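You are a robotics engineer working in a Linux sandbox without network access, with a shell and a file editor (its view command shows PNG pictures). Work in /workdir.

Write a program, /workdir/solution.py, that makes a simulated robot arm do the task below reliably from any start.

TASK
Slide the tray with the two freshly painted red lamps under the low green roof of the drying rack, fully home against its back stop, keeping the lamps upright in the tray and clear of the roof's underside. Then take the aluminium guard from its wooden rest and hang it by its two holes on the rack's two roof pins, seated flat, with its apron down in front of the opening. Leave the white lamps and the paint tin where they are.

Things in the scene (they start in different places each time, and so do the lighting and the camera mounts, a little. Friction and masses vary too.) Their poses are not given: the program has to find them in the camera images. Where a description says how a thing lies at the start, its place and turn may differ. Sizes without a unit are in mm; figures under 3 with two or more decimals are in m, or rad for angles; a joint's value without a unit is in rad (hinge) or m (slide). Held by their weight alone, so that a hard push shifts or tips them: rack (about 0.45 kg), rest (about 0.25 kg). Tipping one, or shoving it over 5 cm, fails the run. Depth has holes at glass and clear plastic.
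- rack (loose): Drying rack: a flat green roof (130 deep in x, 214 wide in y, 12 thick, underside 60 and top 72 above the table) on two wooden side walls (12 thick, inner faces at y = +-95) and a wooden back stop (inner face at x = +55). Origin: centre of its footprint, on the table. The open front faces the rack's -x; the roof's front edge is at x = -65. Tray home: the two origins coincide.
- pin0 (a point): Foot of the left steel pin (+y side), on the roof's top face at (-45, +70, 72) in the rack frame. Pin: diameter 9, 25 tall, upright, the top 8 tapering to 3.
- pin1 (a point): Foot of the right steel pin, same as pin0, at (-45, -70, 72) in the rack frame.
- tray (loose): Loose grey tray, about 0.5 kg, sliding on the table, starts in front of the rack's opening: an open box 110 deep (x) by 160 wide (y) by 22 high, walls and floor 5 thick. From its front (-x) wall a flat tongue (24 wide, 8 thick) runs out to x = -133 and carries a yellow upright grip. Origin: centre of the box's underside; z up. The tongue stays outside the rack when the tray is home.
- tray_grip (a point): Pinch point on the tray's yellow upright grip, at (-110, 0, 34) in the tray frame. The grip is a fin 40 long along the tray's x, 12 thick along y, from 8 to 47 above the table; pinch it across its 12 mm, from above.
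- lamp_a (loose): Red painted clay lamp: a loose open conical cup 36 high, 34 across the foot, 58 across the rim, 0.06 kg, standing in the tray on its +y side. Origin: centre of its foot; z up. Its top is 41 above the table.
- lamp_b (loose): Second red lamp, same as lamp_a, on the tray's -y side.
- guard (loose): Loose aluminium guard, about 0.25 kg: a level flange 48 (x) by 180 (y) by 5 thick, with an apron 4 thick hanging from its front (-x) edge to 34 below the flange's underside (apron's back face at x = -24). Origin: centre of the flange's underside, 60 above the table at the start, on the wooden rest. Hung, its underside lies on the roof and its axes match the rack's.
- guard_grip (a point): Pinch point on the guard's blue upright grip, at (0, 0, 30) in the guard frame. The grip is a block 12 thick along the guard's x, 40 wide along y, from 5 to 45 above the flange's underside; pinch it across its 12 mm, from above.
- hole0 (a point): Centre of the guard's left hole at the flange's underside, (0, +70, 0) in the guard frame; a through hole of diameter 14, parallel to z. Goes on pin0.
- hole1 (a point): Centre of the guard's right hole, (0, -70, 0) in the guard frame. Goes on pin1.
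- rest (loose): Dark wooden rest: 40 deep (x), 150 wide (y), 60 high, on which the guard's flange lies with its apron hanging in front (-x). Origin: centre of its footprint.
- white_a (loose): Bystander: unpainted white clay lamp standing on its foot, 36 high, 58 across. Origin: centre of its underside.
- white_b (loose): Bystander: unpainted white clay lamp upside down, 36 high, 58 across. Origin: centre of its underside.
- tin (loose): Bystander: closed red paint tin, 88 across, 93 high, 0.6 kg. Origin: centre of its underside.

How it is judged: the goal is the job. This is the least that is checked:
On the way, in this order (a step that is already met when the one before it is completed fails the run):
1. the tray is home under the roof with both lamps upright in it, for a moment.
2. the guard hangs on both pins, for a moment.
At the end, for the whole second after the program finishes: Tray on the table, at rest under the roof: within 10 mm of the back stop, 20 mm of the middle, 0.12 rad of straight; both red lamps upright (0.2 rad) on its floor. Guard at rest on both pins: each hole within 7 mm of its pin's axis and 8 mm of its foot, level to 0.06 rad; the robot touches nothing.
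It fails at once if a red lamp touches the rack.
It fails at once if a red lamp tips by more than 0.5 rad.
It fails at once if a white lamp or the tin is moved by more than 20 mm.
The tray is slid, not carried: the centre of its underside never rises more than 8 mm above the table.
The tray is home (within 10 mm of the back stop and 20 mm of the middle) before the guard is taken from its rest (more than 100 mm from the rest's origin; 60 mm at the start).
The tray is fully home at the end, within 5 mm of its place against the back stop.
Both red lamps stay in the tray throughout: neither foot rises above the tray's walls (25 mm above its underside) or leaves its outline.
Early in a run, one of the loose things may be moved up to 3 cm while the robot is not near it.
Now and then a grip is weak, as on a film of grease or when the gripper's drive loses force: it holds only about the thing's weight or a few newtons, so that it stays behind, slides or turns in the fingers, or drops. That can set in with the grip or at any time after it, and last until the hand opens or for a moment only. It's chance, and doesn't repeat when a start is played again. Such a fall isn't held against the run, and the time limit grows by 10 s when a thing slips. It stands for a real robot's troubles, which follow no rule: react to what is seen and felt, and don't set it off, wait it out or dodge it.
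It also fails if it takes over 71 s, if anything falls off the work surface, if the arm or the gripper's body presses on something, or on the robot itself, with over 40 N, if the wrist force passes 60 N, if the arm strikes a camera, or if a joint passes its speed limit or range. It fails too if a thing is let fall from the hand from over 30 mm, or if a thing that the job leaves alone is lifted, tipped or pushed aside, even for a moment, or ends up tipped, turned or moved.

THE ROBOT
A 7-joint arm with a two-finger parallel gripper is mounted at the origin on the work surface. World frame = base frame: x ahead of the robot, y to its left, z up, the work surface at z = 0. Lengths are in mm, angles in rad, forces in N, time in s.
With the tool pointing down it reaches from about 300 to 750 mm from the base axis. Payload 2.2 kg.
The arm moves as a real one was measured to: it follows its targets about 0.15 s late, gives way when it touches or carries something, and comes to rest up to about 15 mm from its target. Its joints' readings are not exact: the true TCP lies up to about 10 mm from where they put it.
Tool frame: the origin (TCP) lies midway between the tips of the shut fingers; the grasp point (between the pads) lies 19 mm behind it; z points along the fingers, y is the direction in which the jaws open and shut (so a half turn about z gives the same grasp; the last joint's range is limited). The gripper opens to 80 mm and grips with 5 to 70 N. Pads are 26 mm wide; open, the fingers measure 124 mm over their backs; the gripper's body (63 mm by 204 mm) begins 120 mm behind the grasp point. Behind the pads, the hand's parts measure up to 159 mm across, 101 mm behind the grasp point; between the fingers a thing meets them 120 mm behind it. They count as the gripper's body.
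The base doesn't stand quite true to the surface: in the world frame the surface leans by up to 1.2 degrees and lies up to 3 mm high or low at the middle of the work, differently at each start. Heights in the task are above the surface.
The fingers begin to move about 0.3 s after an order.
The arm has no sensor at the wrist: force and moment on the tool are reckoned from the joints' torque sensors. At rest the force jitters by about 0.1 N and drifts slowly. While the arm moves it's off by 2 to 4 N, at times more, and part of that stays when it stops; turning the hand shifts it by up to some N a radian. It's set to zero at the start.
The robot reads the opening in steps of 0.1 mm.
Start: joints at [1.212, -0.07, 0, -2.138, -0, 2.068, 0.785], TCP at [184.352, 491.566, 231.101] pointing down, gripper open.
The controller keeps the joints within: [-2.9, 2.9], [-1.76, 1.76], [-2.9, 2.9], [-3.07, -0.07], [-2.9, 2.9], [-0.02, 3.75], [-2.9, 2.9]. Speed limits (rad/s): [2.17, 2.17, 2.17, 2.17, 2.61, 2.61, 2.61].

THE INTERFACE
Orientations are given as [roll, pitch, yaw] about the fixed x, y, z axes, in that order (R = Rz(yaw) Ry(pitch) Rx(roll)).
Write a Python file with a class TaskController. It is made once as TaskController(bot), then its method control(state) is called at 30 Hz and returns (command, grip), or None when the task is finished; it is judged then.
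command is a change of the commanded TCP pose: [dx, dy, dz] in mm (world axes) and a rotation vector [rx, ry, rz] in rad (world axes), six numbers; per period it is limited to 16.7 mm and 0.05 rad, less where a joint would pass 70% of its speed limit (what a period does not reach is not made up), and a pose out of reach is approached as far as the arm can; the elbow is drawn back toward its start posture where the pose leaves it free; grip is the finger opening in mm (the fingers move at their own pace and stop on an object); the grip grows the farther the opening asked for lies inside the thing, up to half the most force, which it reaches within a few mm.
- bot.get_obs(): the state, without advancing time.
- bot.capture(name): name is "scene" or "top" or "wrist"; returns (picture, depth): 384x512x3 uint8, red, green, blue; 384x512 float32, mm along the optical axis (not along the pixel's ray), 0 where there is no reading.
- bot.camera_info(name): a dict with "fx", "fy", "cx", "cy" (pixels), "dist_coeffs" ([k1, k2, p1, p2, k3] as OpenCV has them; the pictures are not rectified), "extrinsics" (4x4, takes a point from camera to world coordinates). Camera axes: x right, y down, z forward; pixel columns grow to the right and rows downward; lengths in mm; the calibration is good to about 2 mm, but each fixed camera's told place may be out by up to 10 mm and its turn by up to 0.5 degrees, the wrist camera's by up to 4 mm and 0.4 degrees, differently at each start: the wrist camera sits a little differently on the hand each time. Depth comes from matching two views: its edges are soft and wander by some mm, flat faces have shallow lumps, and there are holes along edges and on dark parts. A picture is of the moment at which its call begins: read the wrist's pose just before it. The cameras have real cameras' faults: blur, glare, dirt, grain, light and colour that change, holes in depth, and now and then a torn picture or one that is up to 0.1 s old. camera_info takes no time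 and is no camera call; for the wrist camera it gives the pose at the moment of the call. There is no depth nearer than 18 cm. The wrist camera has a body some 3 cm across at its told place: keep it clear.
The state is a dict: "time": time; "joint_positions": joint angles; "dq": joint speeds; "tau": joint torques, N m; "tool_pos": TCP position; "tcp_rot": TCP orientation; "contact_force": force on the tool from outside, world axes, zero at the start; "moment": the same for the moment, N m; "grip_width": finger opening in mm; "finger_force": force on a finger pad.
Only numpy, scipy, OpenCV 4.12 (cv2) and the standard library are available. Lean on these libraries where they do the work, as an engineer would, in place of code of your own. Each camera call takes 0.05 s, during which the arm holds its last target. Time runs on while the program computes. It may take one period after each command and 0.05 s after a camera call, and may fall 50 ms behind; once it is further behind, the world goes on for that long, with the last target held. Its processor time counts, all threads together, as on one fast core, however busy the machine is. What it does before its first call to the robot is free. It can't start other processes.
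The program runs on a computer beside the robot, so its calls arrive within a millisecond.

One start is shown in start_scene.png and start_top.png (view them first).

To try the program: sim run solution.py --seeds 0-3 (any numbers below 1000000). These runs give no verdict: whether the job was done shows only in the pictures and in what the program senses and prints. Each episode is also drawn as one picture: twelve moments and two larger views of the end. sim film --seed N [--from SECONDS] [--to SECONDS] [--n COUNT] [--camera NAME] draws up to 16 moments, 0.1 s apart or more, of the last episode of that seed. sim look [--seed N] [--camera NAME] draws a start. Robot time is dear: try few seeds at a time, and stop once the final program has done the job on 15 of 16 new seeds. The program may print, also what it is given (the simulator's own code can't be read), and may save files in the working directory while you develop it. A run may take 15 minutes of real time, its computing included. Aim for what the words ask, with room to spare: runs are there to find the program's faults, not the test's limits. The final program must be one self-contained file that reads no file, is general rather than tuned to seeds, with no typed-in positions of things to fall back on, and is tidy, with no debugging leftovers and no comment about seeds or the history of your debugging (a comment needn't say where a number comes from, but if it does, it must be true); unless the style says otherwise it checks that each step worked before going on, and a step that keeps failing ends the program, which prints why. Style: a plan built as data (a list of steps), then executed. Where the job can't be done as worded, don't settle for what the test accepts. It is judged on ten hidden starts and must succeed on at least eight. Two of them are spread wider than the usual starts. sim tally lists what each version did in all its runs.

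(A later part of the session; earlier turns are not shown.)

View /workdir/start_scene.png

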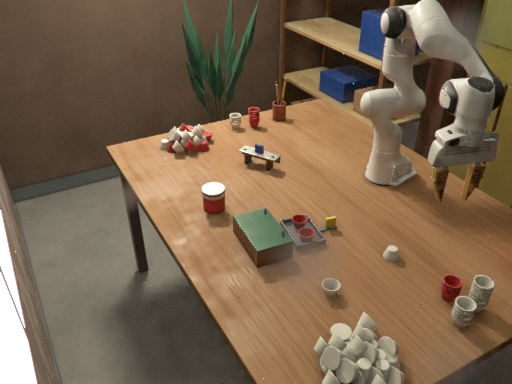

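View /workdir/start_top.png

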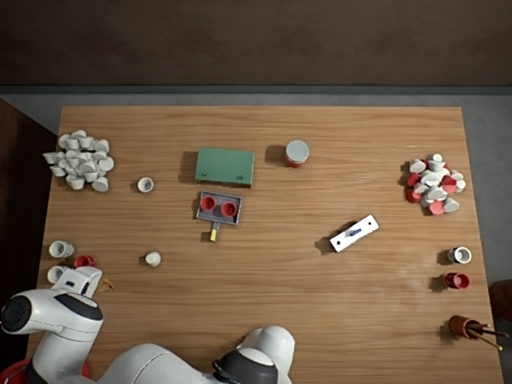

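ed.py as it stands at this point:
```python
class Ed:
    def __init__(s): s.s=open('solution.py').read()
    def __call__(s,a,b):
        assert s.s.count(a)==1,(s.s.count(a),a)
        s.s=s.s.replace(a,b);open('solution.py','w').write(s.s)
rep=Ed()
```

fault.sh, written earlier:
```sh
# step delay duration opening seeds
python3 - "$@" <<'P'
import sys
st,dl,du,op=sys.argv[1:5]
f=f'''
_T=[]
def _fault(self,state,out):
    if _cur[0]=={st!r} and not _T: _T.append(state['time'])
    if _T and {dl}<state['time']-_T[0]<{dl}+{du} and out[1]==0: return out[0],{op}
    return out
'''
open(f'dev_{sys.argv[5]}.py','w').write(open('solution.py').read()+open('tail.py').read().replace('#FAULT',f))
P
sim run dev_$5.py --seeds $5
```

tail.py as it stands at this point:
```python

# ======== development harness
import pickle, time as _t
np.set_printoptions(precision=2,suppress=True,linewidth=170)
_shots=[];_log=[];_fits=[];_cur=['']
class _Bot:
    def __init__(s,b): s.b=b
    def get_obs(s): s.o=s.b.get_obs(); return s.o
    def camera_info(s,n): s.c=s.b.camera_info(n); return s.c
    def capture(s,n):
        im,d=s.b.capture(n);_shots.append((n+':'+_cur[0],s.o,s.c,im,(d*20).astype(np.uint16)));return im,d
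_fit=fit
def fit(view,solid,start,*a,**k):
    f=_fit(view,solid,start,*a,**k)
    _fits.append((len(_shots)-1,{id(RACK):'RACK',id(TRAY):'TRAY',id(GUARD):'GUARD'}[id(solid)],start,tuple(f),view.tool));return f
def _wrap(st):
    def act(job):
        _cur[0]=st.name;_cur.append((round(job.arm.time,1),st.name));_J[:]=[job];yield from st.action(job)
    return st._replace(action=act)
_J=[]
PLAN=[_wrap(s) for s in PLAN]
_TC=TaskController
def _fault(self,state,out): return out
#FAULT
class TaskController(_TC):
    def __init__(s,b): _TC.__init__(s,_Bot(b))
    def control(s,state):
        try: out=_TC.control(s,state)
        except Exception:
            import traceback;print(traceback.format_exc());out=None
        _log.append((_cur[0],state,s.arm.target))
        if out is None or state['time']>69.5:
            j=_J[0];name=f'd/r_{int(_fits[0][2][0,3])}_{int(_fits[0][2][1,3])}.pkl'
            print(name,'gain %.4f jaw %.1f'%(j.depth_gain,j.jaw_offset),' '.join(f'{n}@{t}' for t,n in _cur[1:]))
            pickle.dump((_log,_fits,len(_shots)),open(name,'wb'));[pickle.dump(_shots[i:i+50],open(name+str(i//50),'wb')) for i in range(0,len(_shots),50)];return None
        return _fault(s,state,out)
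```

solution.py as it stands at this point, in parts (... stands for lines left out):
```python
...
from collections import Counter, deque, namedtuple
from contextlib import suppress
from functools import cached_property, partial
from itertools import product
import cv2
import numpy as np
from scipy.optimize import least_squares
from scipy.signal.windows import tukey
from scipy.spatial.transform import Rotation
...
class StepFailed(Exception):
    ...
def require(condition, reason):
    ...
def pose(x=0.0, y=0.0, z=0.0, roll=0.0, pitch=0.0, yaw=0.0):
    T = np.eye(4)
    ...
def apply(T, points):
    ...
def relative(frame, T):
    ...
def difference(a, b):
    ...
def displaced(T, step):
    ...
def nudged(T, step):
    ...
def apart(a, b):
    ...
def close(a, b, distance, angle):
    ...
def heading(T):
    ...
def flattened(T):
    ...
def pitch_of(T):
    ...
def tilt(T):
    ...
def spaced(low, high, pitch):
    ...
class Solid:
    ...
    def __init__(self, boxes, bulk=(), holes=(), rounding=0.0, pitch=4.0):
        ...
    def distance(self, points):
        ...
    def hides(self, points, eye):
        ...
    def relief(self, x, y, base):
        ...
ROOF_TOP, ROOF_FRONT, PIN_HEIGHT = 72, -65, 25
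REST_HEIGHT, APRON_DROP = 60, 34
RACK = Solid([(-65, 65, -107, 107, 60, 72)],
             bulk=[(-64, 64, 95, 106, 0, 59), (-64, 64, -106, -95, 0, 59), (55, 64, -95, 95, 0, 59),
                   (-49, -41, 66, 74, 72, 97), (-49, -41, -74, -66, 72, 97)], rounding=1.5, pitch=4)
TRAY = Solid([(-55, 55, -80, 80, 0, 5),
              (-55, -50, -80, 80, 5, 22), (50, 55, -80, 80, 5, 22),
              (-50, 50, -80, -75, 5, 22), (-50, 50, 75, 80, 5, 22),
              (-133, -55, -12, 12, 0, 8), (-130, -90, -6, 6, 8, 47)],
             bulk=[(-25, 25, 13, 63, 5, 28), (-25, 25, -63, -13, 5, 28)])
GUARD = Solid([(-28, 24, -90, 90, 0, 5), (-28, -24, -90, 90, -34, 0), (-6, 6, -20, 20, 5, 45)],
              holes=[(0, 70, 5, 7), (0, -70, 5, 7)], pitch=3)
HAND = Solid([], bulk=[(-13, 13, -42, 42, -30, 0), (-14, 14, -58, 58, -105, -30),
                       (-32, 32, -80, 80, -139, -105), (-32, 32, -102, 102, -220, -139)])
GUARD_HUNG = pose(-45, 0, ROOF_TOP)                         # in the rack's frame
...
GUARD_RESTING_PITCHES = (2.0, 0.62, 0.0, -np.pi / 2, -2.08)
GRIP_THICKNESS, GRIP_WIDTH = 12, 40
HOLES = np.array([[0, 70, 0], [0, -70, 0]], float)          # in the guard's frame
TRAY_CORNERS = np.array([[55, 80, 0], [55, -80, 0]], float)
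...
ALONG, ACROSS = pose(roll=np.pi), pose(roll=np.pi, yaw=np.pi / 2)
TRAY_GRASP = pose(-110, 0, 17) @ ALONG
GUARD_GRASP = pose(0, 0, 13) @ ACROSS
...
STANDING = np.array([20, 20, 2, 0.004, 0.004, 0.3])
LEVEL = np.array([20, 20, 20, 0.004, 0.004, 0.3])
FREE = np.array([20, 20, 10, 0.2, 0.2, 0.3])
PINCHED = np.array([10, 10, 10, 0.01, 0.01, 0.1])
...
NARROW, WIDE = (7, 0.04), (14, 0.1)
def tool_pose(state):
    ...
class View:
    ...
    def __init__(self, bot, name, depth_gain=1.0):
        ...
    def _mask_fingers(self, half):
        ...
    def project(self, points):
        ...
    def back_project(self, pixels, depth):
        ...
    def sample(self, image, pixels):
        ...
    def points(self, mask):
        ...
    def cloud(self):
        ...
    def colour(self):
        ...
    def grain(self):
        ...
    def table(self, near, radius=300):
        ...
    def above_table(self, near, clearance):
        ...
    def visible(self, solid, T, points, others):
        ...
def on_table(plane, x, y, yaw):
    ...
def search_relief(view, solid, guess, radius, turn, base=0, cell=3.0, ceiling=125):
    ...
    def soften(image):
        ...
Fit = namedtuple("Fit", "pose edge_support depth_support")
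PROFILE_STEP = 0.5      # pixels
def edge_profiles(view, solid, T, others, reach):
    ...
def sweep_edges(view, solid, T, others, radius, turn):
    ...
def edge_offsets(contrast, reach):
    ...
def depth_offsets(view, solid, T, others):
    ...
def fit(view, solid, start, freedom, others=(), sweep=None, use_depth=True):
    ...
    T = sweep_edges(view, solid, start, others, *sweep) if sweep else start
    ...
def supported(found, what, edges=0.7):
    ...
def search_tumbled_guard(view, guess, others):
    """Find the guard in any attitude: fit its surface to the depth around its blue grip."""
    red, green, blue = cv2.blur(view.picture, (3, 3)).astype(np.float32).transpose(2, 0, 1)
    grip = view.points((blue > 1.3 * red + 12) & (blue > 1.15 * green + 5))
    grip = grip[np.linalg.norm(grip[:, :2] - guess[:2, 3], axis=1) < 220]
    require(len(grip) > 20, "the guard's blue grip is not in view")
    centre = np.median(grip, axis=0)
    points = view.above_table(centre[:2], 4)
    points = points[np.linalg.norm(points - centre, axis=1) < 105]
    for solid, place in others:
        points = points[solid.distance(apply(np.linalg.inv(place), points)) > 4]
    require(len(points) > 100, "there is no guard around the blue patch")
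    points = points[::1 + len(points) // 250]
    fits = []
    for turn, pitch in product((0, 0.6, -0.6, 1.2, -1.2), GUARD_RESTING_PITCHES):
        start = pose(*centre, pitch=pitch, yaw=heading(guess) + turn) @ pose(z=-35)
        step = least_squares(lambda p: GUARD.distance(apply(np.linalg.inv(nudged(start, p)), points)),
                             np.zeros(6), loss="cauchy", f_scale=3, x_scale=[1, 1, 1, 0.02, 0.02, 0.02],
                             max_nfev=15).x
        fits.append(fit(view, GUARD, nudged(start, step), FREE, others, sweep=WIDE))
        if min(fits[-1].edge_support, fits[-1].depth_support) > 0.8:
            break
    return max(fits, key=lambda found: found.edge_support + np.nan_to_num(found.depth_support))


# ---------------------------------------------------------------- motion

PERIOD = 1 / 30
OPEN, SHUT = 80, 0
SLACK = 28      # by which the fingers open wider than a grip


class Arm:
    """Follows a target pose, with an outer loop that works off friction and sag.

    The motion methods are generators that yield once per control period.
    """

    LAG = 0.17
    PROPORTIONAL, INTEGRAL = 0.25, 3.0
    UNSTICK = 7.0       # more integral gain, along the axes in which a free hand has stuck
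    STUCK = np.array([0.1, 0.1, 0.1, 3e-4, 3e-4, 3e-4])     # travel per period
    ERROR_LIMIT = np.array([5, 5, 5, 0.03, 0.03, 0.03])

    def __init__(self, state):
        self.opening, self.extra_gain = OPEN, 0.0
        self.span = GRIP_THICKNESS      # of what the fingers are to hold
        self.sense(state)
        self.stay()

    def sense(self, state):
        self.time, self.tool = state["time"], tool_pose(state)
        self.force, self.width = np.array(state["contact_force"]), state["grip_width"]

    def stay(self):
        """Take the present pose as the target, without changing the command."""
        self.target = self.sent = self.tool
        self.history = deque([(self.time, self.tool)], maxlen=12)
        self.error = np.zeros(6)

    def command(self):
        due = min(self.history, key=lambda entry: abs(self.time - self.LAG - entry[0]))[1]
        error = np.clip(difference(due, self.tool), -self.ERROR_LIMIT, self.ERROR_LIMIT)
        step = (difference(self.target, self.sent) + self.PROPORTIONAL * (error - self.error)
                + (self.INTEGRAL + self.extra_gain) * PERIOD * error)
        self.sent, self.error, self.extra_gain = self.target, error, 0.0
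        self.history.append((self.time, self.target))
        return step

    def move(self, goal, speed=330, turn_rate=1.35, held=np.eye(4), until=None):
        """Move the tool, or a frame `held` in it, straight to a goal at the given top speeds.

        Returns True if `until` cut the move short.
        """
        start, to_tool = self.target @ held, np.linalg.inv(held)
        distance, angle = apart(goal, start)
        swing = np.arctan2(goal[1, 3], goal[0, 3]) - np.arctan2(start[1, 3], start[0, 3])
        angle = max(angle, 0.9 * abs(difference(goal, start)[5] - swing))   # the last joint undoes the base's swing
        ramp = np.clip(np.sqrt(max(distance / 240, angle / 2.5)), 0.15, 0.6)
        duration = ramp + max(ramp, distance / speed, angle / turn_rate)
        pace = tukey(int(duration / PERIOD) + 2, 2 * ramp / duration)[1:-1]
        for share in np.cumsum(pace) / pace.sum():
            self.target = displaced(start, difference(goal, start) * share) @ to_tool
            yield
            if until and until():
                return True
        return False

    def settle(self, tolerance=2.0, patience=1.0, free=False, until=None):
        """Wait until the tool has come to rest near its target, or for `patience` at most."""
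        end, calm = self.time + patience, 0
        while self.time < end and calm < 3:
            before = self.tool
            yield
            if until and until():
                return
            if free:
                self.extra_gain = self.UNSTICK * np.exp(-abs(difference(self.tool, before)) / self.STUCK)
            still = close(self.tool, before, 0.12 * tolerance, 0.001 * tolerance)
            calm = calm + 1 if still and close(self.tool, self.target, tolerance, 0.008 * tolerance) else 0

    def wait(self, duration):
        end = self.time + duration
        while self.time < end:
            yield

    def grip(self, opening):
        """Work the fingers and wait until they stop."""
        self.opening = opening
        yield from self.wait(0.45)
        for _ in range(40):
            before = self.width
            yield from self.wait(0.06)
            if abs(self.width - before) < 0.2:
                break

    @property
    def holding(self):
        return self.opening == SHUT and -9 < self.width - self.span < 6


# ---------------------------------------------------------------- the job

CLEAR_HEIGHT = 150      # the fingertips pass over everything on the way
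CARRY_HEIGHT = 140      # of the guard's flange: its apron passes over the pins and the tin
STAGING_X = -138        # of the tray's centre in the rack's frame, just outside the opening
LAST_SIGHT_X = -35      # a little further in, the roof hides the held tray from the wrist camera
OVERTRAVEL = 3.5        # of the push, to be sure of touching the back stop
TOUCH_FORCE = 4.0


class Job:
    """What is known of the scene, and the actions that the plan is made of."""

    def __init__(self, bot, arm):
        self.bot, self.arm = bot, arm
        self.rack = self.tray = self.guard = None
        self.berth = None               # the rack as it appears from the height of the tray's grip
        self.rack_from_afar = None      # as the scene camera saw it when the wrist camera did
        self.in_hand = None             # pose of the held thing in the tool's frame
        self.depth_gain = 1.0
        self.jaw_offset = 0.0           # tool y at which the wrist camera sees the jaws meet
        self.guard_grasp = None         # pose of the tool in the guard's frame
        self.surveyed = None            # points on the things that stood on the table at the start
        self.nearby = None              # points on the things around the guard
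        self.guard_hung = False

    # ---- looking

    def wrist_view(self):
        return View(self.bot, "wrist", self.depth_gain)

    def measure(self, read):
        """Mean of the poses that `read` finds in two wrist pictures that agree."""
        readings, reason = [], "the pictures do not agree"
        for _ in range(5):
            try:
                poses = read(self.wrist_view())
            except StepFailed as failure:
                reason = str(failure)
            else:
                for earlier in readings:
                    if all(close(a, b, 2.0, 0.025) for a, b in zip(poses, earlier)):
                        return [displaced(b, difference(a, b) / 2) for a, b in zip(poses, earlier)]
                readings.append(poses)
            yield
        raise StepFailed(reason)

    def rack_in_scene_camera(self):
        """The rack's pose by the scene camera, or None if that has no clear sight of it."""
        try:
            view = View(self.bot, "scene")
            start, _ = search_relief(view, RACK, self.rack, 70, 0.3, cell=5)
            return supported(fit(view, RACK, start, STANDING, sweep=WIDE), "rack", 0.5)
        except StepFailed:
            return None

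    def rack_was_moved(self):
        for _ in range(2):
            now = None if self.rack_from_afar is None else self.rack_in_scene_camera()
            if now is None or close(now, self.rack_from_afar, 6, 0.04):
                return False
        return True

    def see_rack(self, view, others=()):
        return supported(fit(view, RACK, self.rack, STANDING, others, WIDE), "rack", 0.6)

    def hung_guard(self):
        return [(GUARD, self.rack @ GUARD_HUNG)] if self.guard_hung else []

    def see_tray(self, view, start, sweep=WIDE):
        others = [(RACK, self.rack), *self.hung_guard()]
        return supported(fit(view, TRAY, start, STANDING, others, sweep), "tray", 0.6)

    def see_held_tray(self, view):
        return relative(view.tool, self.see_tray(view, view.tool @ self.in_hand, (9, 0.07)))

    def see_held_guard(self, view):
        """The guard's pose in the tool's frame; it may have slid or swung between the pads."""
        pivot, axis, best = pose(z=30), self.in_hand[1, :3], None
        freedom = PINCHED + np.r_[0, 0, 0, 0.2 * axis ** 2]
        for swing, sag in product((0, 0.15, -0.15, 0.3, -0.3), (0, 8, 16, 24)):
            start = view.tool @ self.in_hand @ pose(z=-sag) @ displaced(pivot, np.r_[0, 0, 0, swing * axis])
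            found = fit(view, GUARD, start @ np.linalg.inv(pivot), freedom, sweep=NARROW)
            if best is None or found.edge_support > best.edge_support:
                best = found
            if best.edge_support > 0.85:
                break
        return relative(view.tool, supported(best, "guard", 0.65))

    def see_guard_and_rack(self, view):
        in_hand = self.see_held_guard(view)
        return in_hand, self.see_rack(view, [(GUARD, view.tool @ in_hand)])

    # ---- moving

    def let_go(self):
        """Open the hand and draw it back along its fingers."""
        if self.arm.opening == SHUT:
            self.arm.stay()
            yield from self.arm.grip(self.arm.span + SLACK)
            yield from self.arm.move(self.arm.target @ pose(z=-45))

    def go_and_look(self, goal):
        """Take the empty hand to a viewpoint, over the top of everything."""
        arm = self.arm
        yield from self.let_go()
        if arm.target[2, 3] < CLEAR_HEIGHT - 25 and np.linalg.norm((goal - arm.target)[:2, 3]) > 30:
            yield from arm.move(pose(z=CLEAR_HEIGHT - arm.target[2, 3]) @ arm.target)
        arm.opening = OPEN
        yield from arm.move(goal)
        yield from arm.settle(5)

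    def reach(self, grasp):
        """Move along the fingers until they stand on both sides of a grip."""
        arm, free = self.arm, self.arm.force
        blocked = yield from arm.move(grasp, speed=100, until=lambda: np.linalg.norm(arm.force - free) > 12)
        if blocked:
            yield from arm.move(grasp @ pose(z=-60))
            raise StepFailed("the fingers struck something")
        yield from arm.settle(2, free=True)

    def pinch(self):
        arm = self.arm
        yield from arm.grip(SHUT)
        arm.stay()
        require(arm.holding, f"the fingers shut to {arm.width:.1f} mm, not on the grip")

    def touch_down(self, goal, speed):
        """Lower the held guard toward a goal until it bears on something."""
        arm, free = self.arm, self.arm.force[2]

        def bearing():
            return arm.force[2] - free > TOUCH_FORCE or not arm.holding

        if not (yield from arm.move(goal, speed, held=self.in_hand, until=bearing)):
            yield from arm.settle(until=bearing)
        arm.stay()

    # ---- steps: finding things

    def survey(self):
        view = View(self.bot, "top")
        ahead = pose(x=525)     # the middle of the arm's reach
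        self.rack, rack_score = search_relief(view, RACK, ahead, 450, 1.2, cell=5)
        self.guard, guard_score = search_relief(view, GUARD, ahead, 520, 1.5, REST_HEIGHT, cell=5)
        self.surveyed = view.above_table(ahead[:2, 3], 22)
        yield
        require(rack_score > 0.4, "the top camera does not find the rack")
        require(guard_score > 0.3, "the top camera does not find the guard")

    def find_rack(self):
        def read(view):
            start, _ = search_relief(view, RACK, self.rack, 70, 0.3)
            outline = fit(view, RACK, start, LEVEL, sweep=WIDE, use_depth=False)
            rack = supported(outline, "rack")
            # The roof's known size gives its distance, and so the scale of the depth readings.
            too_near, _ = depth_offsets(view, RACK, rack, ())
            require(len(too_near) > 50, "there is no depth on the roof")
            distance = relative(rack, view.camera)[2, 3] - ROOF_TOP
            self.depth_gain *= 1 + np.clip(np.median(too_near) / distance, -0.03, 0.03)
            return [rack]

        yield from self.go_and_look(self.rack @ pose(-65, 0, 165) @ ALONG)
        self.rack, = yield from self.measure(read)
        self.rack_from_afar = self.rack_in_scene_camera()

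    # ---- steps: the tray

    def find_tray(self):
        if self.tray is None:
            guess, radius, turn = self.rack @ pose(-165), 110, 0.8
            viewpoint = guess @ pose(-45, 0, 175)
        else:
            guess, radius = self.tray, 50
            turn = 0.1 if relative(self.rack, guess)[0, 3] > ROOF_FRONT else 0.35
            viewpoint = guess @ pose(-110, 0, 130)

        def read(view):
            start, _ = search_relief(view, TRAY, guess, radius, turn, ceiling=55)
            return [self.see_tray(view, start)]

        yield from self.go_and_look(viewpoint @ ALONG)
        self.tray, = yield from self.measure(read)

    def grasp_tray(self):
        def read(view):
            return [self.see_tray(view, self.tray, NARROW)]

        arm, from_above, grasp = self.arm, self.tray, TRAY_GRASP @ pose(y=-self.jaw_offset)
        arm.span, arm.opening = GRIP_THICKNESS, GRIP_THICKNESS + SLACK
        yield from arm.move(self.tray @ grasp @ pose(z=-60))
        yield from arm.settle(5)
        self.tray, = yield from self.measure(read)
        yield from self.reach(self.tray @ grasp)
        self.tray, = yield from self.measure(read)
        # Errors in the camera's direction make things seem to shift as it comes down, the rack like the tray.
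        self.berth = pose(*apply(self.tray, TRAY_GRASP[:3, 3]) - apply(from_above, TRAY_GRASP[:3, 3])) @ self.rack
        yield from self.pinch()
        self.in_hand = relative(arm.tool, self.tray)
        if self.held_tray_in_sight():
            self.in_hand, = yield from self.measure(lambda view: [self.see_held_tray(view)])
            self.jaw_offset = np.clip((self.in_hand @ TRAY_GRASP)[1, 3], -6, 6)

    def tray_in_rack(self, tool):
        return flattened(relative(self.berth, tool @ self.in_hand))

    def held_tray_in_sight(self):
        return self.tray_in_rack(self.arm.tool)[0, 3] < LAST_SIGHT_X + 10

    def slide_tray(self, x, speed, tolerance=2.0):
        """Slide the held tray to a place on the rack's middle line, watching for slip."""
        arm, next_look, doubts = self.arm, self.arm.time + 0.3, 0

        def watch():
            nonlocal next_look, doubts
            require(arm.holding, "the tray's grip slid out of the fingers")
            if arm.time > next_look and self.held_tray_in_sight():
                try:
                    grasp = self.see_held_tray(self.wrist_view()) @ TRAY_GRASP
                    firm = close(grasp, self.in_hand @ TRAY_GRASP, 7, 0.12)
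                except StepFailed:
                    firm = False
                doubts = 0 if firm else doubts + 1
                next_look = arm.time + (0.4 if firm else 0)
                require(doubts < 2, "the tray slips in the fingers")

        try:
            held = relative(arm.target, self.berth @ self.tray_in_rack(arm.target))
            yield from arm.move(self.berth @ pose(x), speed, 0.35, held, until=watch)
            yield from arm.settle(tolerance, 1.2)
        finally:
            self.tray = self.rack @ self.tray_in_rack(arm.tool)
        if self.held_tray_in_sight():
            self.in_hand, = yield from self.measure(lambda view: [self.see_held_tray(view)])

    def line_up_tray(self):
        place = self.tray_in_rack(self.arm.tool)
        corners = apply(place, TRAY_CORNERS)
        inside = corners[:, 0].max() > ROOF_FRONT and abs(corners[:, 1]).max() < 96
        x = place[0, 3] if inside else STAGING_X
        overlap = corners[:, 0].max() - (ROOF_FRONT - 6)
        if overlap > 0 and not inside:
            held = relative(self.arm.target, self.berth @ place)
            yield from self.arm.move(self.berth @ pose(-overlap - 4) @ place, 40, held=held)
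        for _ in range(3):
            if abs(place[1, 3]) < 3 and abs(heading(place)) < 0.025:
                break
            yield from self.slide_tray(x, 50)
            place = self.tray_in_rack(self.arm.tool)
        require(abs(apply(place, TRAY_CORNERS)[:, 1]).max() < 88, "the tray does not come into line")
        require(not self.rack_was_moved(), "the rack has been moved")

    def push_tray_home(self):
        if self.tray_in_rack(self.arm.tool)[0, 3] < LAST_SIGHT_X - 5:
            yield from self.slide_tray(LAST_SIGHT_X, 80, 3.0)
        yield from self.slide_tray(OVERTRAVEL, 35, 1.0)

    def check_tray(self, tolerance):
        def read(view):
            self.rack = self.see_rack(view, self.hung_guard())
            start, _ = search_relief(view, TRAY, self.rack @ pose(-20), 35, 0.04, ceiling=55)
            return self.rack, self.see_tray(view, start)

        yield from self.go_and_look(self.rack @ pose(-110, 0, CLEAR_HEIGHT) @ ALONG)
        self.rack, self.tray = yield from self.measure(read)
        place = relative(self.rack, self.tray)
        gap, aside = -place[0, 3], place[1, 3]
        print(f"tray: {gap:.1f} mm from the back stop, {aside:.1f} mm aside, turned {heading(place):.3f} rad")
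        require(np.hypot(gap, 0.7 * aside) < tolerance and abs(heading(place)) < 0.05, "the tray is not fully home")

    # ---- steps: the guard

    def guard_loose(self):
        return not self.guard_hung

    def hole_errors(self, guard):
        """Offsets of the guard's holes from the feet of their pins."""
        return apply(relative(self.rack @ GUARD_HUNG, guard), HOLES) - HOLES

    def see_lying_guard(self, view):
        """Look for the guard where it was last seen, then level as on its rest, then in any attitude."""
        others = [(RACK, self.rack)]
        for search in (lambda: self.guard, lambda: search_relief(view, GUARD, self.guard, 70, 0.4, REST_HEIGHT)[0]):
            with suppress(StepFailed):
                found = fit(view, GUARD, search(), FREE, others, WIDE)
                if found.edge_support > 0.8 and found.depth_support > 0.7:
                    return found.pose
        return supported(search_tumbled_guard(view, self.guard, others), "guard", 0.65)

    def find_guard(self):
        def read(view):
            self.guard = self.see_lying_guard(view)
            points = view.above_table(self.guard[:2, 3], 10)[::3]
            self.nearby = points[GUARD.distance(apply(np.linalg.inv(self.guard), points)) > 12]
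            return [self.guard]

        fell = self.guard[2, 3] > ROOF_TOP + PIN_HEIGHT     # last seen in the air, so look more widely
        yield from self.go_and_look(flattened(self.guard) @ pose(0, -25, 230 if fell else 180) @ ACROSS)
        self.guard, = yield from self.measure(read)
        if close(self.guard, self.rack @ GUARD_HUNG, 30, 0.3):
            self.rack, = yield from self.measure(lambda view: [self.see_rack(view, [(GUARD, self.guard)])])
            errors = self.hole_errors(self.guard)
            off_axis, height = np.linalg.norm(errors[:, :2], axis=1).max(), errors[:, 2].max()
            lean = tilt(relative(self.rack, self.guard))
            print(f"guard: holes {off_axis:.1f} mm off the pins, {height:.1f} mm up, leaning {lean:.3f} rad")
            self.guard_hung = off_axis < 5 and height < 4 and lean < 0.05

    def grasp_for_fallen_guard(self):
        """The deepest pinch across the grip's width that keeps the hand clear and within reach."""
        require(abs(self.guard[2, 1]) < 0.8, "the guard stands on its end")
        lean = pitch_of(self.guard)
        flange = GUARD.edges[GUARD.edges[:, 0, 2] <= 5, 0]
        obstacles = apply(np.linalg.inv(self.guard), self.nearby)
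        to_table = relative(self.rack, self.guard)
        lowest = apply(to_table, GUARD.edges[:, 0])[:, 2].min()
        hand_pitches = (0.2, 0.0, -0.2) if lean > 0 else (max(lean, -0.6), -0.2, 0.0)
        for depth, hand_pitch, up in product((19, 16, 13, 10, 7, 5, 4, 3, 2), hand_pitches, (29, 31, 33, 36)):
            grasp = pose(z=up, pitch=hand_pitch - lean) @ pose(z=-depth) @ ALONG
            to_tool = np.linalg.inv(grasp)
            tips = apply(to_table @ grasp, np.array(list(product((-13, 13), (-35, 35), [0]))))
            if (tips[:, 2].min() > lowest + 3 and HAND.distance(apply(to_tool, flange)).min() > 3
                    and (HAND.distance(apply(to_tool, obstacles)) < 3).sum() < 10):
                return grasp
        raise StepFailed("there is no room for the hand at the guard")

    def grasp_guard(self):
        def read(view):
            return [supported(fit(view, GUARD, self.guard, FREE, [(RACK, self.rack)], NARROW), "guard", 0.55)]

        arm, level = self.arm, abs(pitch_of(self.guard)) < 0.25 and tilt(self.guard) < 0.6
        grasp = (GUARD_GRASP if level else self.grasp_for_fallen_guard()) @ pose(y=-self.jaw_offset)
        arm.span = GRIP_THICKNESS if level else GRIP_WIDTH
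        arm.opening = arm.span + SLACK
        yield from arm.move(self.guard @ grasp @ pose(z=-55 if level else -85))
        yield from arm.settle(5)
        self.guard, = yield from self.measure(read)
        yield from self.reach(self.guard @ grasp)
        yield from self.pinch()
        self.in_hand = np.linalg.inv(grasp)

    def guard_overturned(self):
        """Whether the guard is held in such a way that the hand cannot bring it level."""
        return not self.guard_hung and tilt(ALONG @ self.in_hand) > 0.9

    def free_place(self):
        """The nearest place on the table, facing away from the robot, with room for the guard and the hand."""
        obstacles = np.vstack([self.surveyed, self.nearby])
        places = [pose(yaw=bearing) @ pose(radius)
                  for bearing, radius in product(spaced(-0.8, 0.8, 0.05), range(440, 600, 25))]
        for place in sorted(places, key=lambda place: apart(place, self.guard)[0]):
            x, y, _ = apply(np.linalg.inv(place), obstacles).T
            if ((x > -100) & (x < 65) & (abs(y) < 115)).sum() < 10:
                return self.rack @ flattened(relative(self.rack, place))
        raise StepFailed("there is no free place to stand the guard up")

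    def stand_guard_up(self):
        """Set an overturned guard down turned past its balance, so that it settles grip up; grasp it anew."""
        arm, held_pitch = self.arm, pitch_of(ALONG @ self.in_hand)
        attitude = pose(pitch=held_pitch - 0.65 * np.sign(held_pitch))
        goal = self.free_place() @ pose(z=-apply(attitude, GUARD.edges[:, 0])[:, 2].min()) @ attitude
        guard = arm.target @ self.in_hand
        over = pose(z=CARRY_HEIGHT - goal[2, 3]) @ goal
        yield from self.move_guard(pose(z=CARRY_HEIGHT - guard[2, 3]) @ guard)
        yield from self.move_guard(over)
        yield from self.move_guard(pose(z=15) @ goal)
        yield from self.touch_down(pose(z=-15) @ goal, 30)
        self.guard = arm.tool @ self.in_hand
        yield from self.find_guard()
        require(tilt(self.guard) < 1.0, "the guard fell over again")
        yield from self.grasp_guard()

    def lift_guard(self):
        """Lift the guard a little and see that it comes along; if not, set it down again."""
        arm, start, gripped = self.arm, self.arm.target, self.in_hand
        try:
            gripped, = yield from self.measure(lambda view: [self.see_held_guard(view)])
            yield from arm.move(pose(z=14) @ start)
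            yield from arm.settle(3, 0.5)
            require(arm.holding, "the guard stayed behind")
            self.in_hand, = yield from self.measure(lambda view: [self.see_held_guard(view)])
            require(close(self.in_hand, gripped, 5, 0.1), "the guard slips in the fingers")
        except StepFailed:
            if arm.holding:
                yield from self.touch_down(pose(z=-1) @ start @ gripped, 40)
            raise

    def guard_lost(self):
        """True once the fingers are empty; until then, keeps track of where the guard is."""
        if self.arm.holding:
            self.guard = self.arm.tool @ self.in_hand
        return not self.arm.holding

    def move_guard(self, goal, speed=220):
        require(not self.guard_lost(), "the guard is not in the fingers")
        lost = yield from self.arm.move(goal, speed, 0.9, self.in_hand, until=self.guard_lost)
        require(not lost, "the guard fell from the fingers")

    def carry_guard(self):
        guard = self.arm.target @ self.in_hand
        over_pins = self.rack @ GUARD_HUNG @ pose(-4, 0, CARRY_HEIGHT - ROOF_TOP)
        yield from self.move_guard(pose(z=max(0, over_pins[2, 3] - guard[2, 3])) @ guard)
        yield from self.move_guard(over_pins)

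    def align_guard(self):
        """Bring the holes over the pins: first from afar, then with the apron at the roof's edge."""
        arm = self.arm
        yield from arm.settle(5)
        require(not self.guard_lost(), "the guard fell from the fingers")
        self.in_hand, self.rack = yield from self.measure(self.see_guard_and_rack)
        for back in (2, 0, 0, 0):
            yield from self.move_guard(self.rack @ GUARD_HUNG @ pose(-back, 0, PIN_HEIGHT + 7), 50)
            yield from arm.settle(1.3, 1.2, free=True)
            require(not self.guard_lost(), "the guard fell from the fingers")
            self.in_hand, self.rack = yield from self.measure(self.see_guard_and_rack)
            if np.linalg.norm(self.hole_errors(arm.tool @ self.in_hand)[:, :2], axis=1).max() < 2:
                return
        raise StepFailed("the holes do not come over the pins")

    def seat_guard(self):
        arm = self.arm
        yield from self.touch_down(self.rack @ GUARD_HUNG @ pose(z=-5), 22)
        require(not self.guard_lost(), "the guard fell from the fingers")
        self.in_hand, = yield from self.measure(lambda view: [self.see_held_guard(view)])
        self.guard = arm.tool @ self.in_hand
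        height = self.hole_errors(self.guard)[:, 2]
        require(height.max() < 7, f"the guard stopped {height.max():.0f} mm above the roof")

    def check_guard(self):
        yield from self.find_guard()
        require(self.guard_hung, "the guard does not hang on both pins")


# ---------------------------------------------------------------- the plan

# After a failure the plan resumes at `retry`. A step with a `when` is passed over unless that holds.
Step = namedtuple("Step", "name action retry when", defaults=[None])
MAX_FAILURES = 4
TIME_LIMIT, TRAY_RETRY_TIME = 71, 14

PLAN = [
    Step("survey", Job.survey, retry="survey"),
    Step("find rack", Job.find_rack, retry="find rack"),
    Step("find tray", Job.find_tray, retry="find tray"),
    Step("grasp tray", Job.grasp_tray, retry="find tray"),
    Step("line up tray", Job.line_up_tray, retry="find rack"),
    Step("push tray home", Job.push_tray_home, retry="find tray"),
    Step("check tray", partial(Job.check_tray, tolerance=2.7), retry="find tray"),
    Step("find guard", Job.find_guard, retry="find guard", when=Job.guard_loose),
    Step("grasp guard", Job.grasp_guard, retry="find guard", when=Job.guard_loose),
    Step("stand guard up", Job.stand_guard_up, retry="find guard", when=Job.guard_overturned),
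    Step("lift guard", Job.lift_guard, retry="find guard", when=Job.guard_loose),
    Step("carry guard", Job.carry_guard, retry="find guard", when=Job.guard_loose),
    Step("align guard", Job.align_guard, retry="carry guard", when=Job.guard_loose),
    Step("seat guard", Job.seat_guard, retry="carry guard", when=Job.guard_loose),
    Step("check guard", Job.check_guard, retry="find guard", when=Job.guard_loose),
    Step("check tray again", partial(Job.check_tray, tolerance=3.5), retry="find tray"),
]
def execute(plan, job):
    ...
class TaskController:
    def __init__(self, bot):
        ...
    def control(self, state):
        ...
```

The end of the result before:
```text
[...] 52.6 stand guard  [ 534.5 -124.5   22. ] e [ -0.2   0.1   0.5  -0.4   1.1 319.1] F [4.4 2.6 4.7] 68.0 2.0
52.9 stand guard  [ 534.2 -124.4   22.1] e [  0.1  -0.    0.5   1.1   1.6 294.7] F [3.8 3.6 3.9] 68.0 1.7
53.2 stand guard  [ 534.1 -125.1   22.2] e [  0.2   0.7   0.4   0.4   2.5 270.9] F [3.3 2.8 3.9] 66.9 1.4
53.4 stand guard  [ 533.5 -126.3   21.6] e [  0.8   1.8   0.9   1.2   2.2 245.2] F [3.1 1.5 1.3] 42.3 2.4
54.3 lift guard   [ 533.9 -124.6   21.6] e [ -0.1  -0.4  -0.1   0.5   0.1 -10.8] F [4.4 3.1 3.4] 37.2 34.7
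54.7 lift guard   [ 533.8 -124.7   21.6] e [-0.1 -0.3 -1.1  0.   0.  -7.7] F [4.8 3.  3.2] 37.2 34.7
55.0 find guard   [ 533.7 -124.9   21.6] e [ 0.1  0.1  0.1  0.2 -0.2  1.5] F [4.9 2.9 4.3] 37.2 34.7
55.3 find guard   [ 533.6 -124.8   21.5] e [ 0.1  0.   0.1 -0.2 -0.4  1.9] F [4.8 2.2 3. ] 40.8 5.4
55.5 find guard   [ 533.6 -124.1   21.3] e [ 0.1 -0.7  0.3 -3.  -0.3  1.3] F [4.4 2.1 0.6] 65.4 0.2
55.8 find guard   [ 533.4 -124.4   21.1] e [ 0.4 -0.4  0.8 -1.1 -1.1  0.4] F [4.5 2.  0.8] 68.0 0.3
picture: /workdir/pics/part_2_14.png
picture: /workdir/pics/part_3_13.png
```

```bash
cd /workdir; python3 - <<'E'
from ed import rep
rep("ERROR_LIMIT = np.array([5, 5, 5, 0.03, 0.03, 0.03])","ERROR_LIMIT = np.array([10, 10, 10, 0.1, 0.1, 0.1])")
rep("""            yield
            if until and until():
                return True
        return False
""","""            for _ in range(30):
                yield
                if until and until():
                    return True
                if (abs(self.error) < self.ERROR_LIMIT * 1.5).all():    # else let the arm catch up
                    break
            else:
                self.stay()
                raise StepFailed("the arm does not follow")
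        return False
""")
rep("""        error = np.clip(difference(due, self.tool), -self.ERROR_LIMIT, self.ERROR_LIMIT)
        step = (difference(self.target, self.sent) + self.PROPORTIONAL * (error - self.error)
                + (self.INTEGRAL + self.extra_gain) * PERIOD * error)
""","""        error = difference(due, self.tool)
        step = (difference(self.target, self.sent) + self.PROPORTIONAL * (error - self.error)
                + (self.INTEGRAL + self.extra_gain) * PERIOD * np.clip(error, -self.ERROR_LIMIT, self.ERROR_LIMIT))
""")
rep("< self.ERROR_LIMIT * 1.5)","< 2 * self.ERROR_LIMIT)")
rep("""        if arm.target[2, 3] < CLEAR_HEIGHT - 25 and np.linalg.norm((goal - arm.target)[:2, 3]) > 30:
            yield from arm.move(pose(z=CLEAR_HEIGHT - arm.target[2, 3]) @ arm.target)
""","""        travels = np.linalg.norm((goal - arm.target)[:2, 3]) > 30 or tilt(arm.target @ ALONG) > 0.2
        if travels and arm.target[2, 3] < CLEAR_HEIGHT - 10:
            yield from arm.move(flattened(arm.target @ ALONG) @ pose(z=CLEAR_HEIGHT) @ ALONG, turn_rate=0.8)
""")
rep("def find_guard(self):","def find_guard(self, facing=ACROSS):")
rep("@ pose(0, -25, 230 if fell else 180) @ ACROSS)","@ facing @ pose(-25, 0, -230 if fell else -180))")
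rep("""        yield from self.find_guard()
        require(tilt""","""        yield from self.find_guard(ALONG)
        require(tilt""")
E
sed -i "s/state\['time'\]>69.5/state['time']>69.6/" tail.py; rm d/r_*; bash fault.sh "carry guard" 1.4 0.3 13 13;  bash fault.sh "carry guard" 3.3 0.3 13 15; bash fault.sh "carry guard" 3.0 0.3 13 17;  bash fault.sh "push tray home" 0.9 3 14 18
```

```text
seed 13: ran (70.63 s, 0.7 s of it while the program computed)
  peaks (forces smoothed over 0.04 s; joint_speed as a share of its limit): {'wrist_N': 4.71, 'joint_speed': 0.68}
  printed:
    tray: 0.6 mm from the back stop, -1.8 mm aside, turned -0.004 rad
    29.7 s: 'carry guard' failed: the guard fell from the fingers
    guard: holes 2.5 mm off the pins, 0.3 mm up, leaning 0.002 rad
    tray: 1.3 mm from the back stop, -2.4 mm aside, turned 0.004 rad
    69.2 s: the tray is home and the guard hangs on its pins
    d/r_642_165.pkl gain 1.0024 jaw 3.6 survey@0.0 find rack@0.2 find tray@3.5 grasp tray@5.7 line up tray@10.2 push tray home@12.4 check tray@16.5 find guard@19.6 grasp guard@22.5 lift guard@26.3 carry guard@27.5 find guard@29.7 grasp guard@32.6 stand guard up@37.4 lift guard@52.1 carry guard@53.3 align guard@56.5 seat guard@59.4 check guard@61.5 check tray again@66.7
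seed 13 drawn, picture: /workdir/pics/film_23_13.png
1 run
seed 15: ran (71.16 s, 0.71 s of it while the program computed)
  peaks (forces smoothed over 0.04 s; joint_speed as a share of its limit): {'wrist_N': 5.19, 'joint_speed': 0.79}
  printed:
    tray: 0.5 mm from the back stop, -2.9 mm aside, turned 0.002 rad
    32.1 s: 'carry guard' failed: the guard fell from the fingers
    d/r_686_224.pkl gain 1.0050 jaw -2.3 survey@0.0 find rack@0.2 find tray@3.5 grasp tray@5.7 line up tray@10.2 push tray home@11.7 check tray@15.9 find guard@19.0 grasp guard@22.8 lift guard@26.8 carry guard@28.0 find guard@32.1 grasp guard@34.9 stand guard up@40.9 lift guard@55.4 carry guard@56.5 align guard@59.6 seat guard@62.5 check guard@64.5
seed 15 drawn, picture: /workdir/pics/film_24_15.png
1 run
seed 17: ran (37.68 s, 0.57 s of it while the program computed)
  peaks (forces smoothed over 0.04 s; joint_speed as a share of its limit): {'wrist_N': 5.7, 'joint_speed': 0.62}
  printed:
    tray: 0.3 mm from the back stop, -1.6 mm aside, turned -0.000 rad
    30.7 s: 'align guard' failed: the guard fell from the fingers
    30.7 s: 'carry guard' failed: the guard is not in the fingers
    guard: holes 2.4 mm off the pins, 0.1 mm up, leaning 0.003 rad
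    tray: -0.1 mm from the back stop, -0.8 mm aside, turned -0.001 rad
    36.2 s: the tray is home and the guard hangs on its pins
    d/r_692_-78.pkl gain 1.0027 jaw 0.9 survey@0.0 find rack@0.2 find tray@4.0 grasp tray@6.1 line up tray@10.7 push tray home@11.9 check tray@16.2 find guard@19.2 grasp guard@21.7 lift guard@25.7 carry guard@26.9 align guard@29.7 carry guard@30.7 find guard@30.7 check tray again@33.8
seed 17 drawn, picture: /workdir/pics/film_25_17.png
1 run
seed 18: ran (54.59 s, 0.49 s of it while the program computed)
  peaks (forces smoothed over 0.04 s; joint_speed as a share of its limit): {'wrist_N': 4.08, 'joint_speed': 0.64}
  printed:
    13.6 s: 'push tray home' failed: the tray slips in the fingers
    tray: 0.5 mm from the back stop, -1.7 mm aside, turned 0.001 rad
    guard: holes 1.3 mm off the pins, 0.6 mm up, leaning 0.008 rad
    tray: 0.1 mm from the back stop, -1.9 mm aside, turned -0.002 rad
    53.1 s: the tray is home and the guard hangs on its pins
    d/r_625_183.pkl gain 1.0041 jaw 2.1 survey@0.0 find rack@0.2 find tray@3.0 grasp tray@5.1 line up tray@9.7 push tray home@11.9 find tray@13.6 grasp tray@16.5 line up tray@20.8 push tray home@20.8 check tray@24.8 find guard@27.8 grasp guard@31.2 lift guard@34.9 carry guard@36.1 align guard@40.3 seat guard@45.7 check guard@47.7 check tray again@50.7
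seed 18 drawn, picture: /workdir/pics/film_26_18.png
1 run
```

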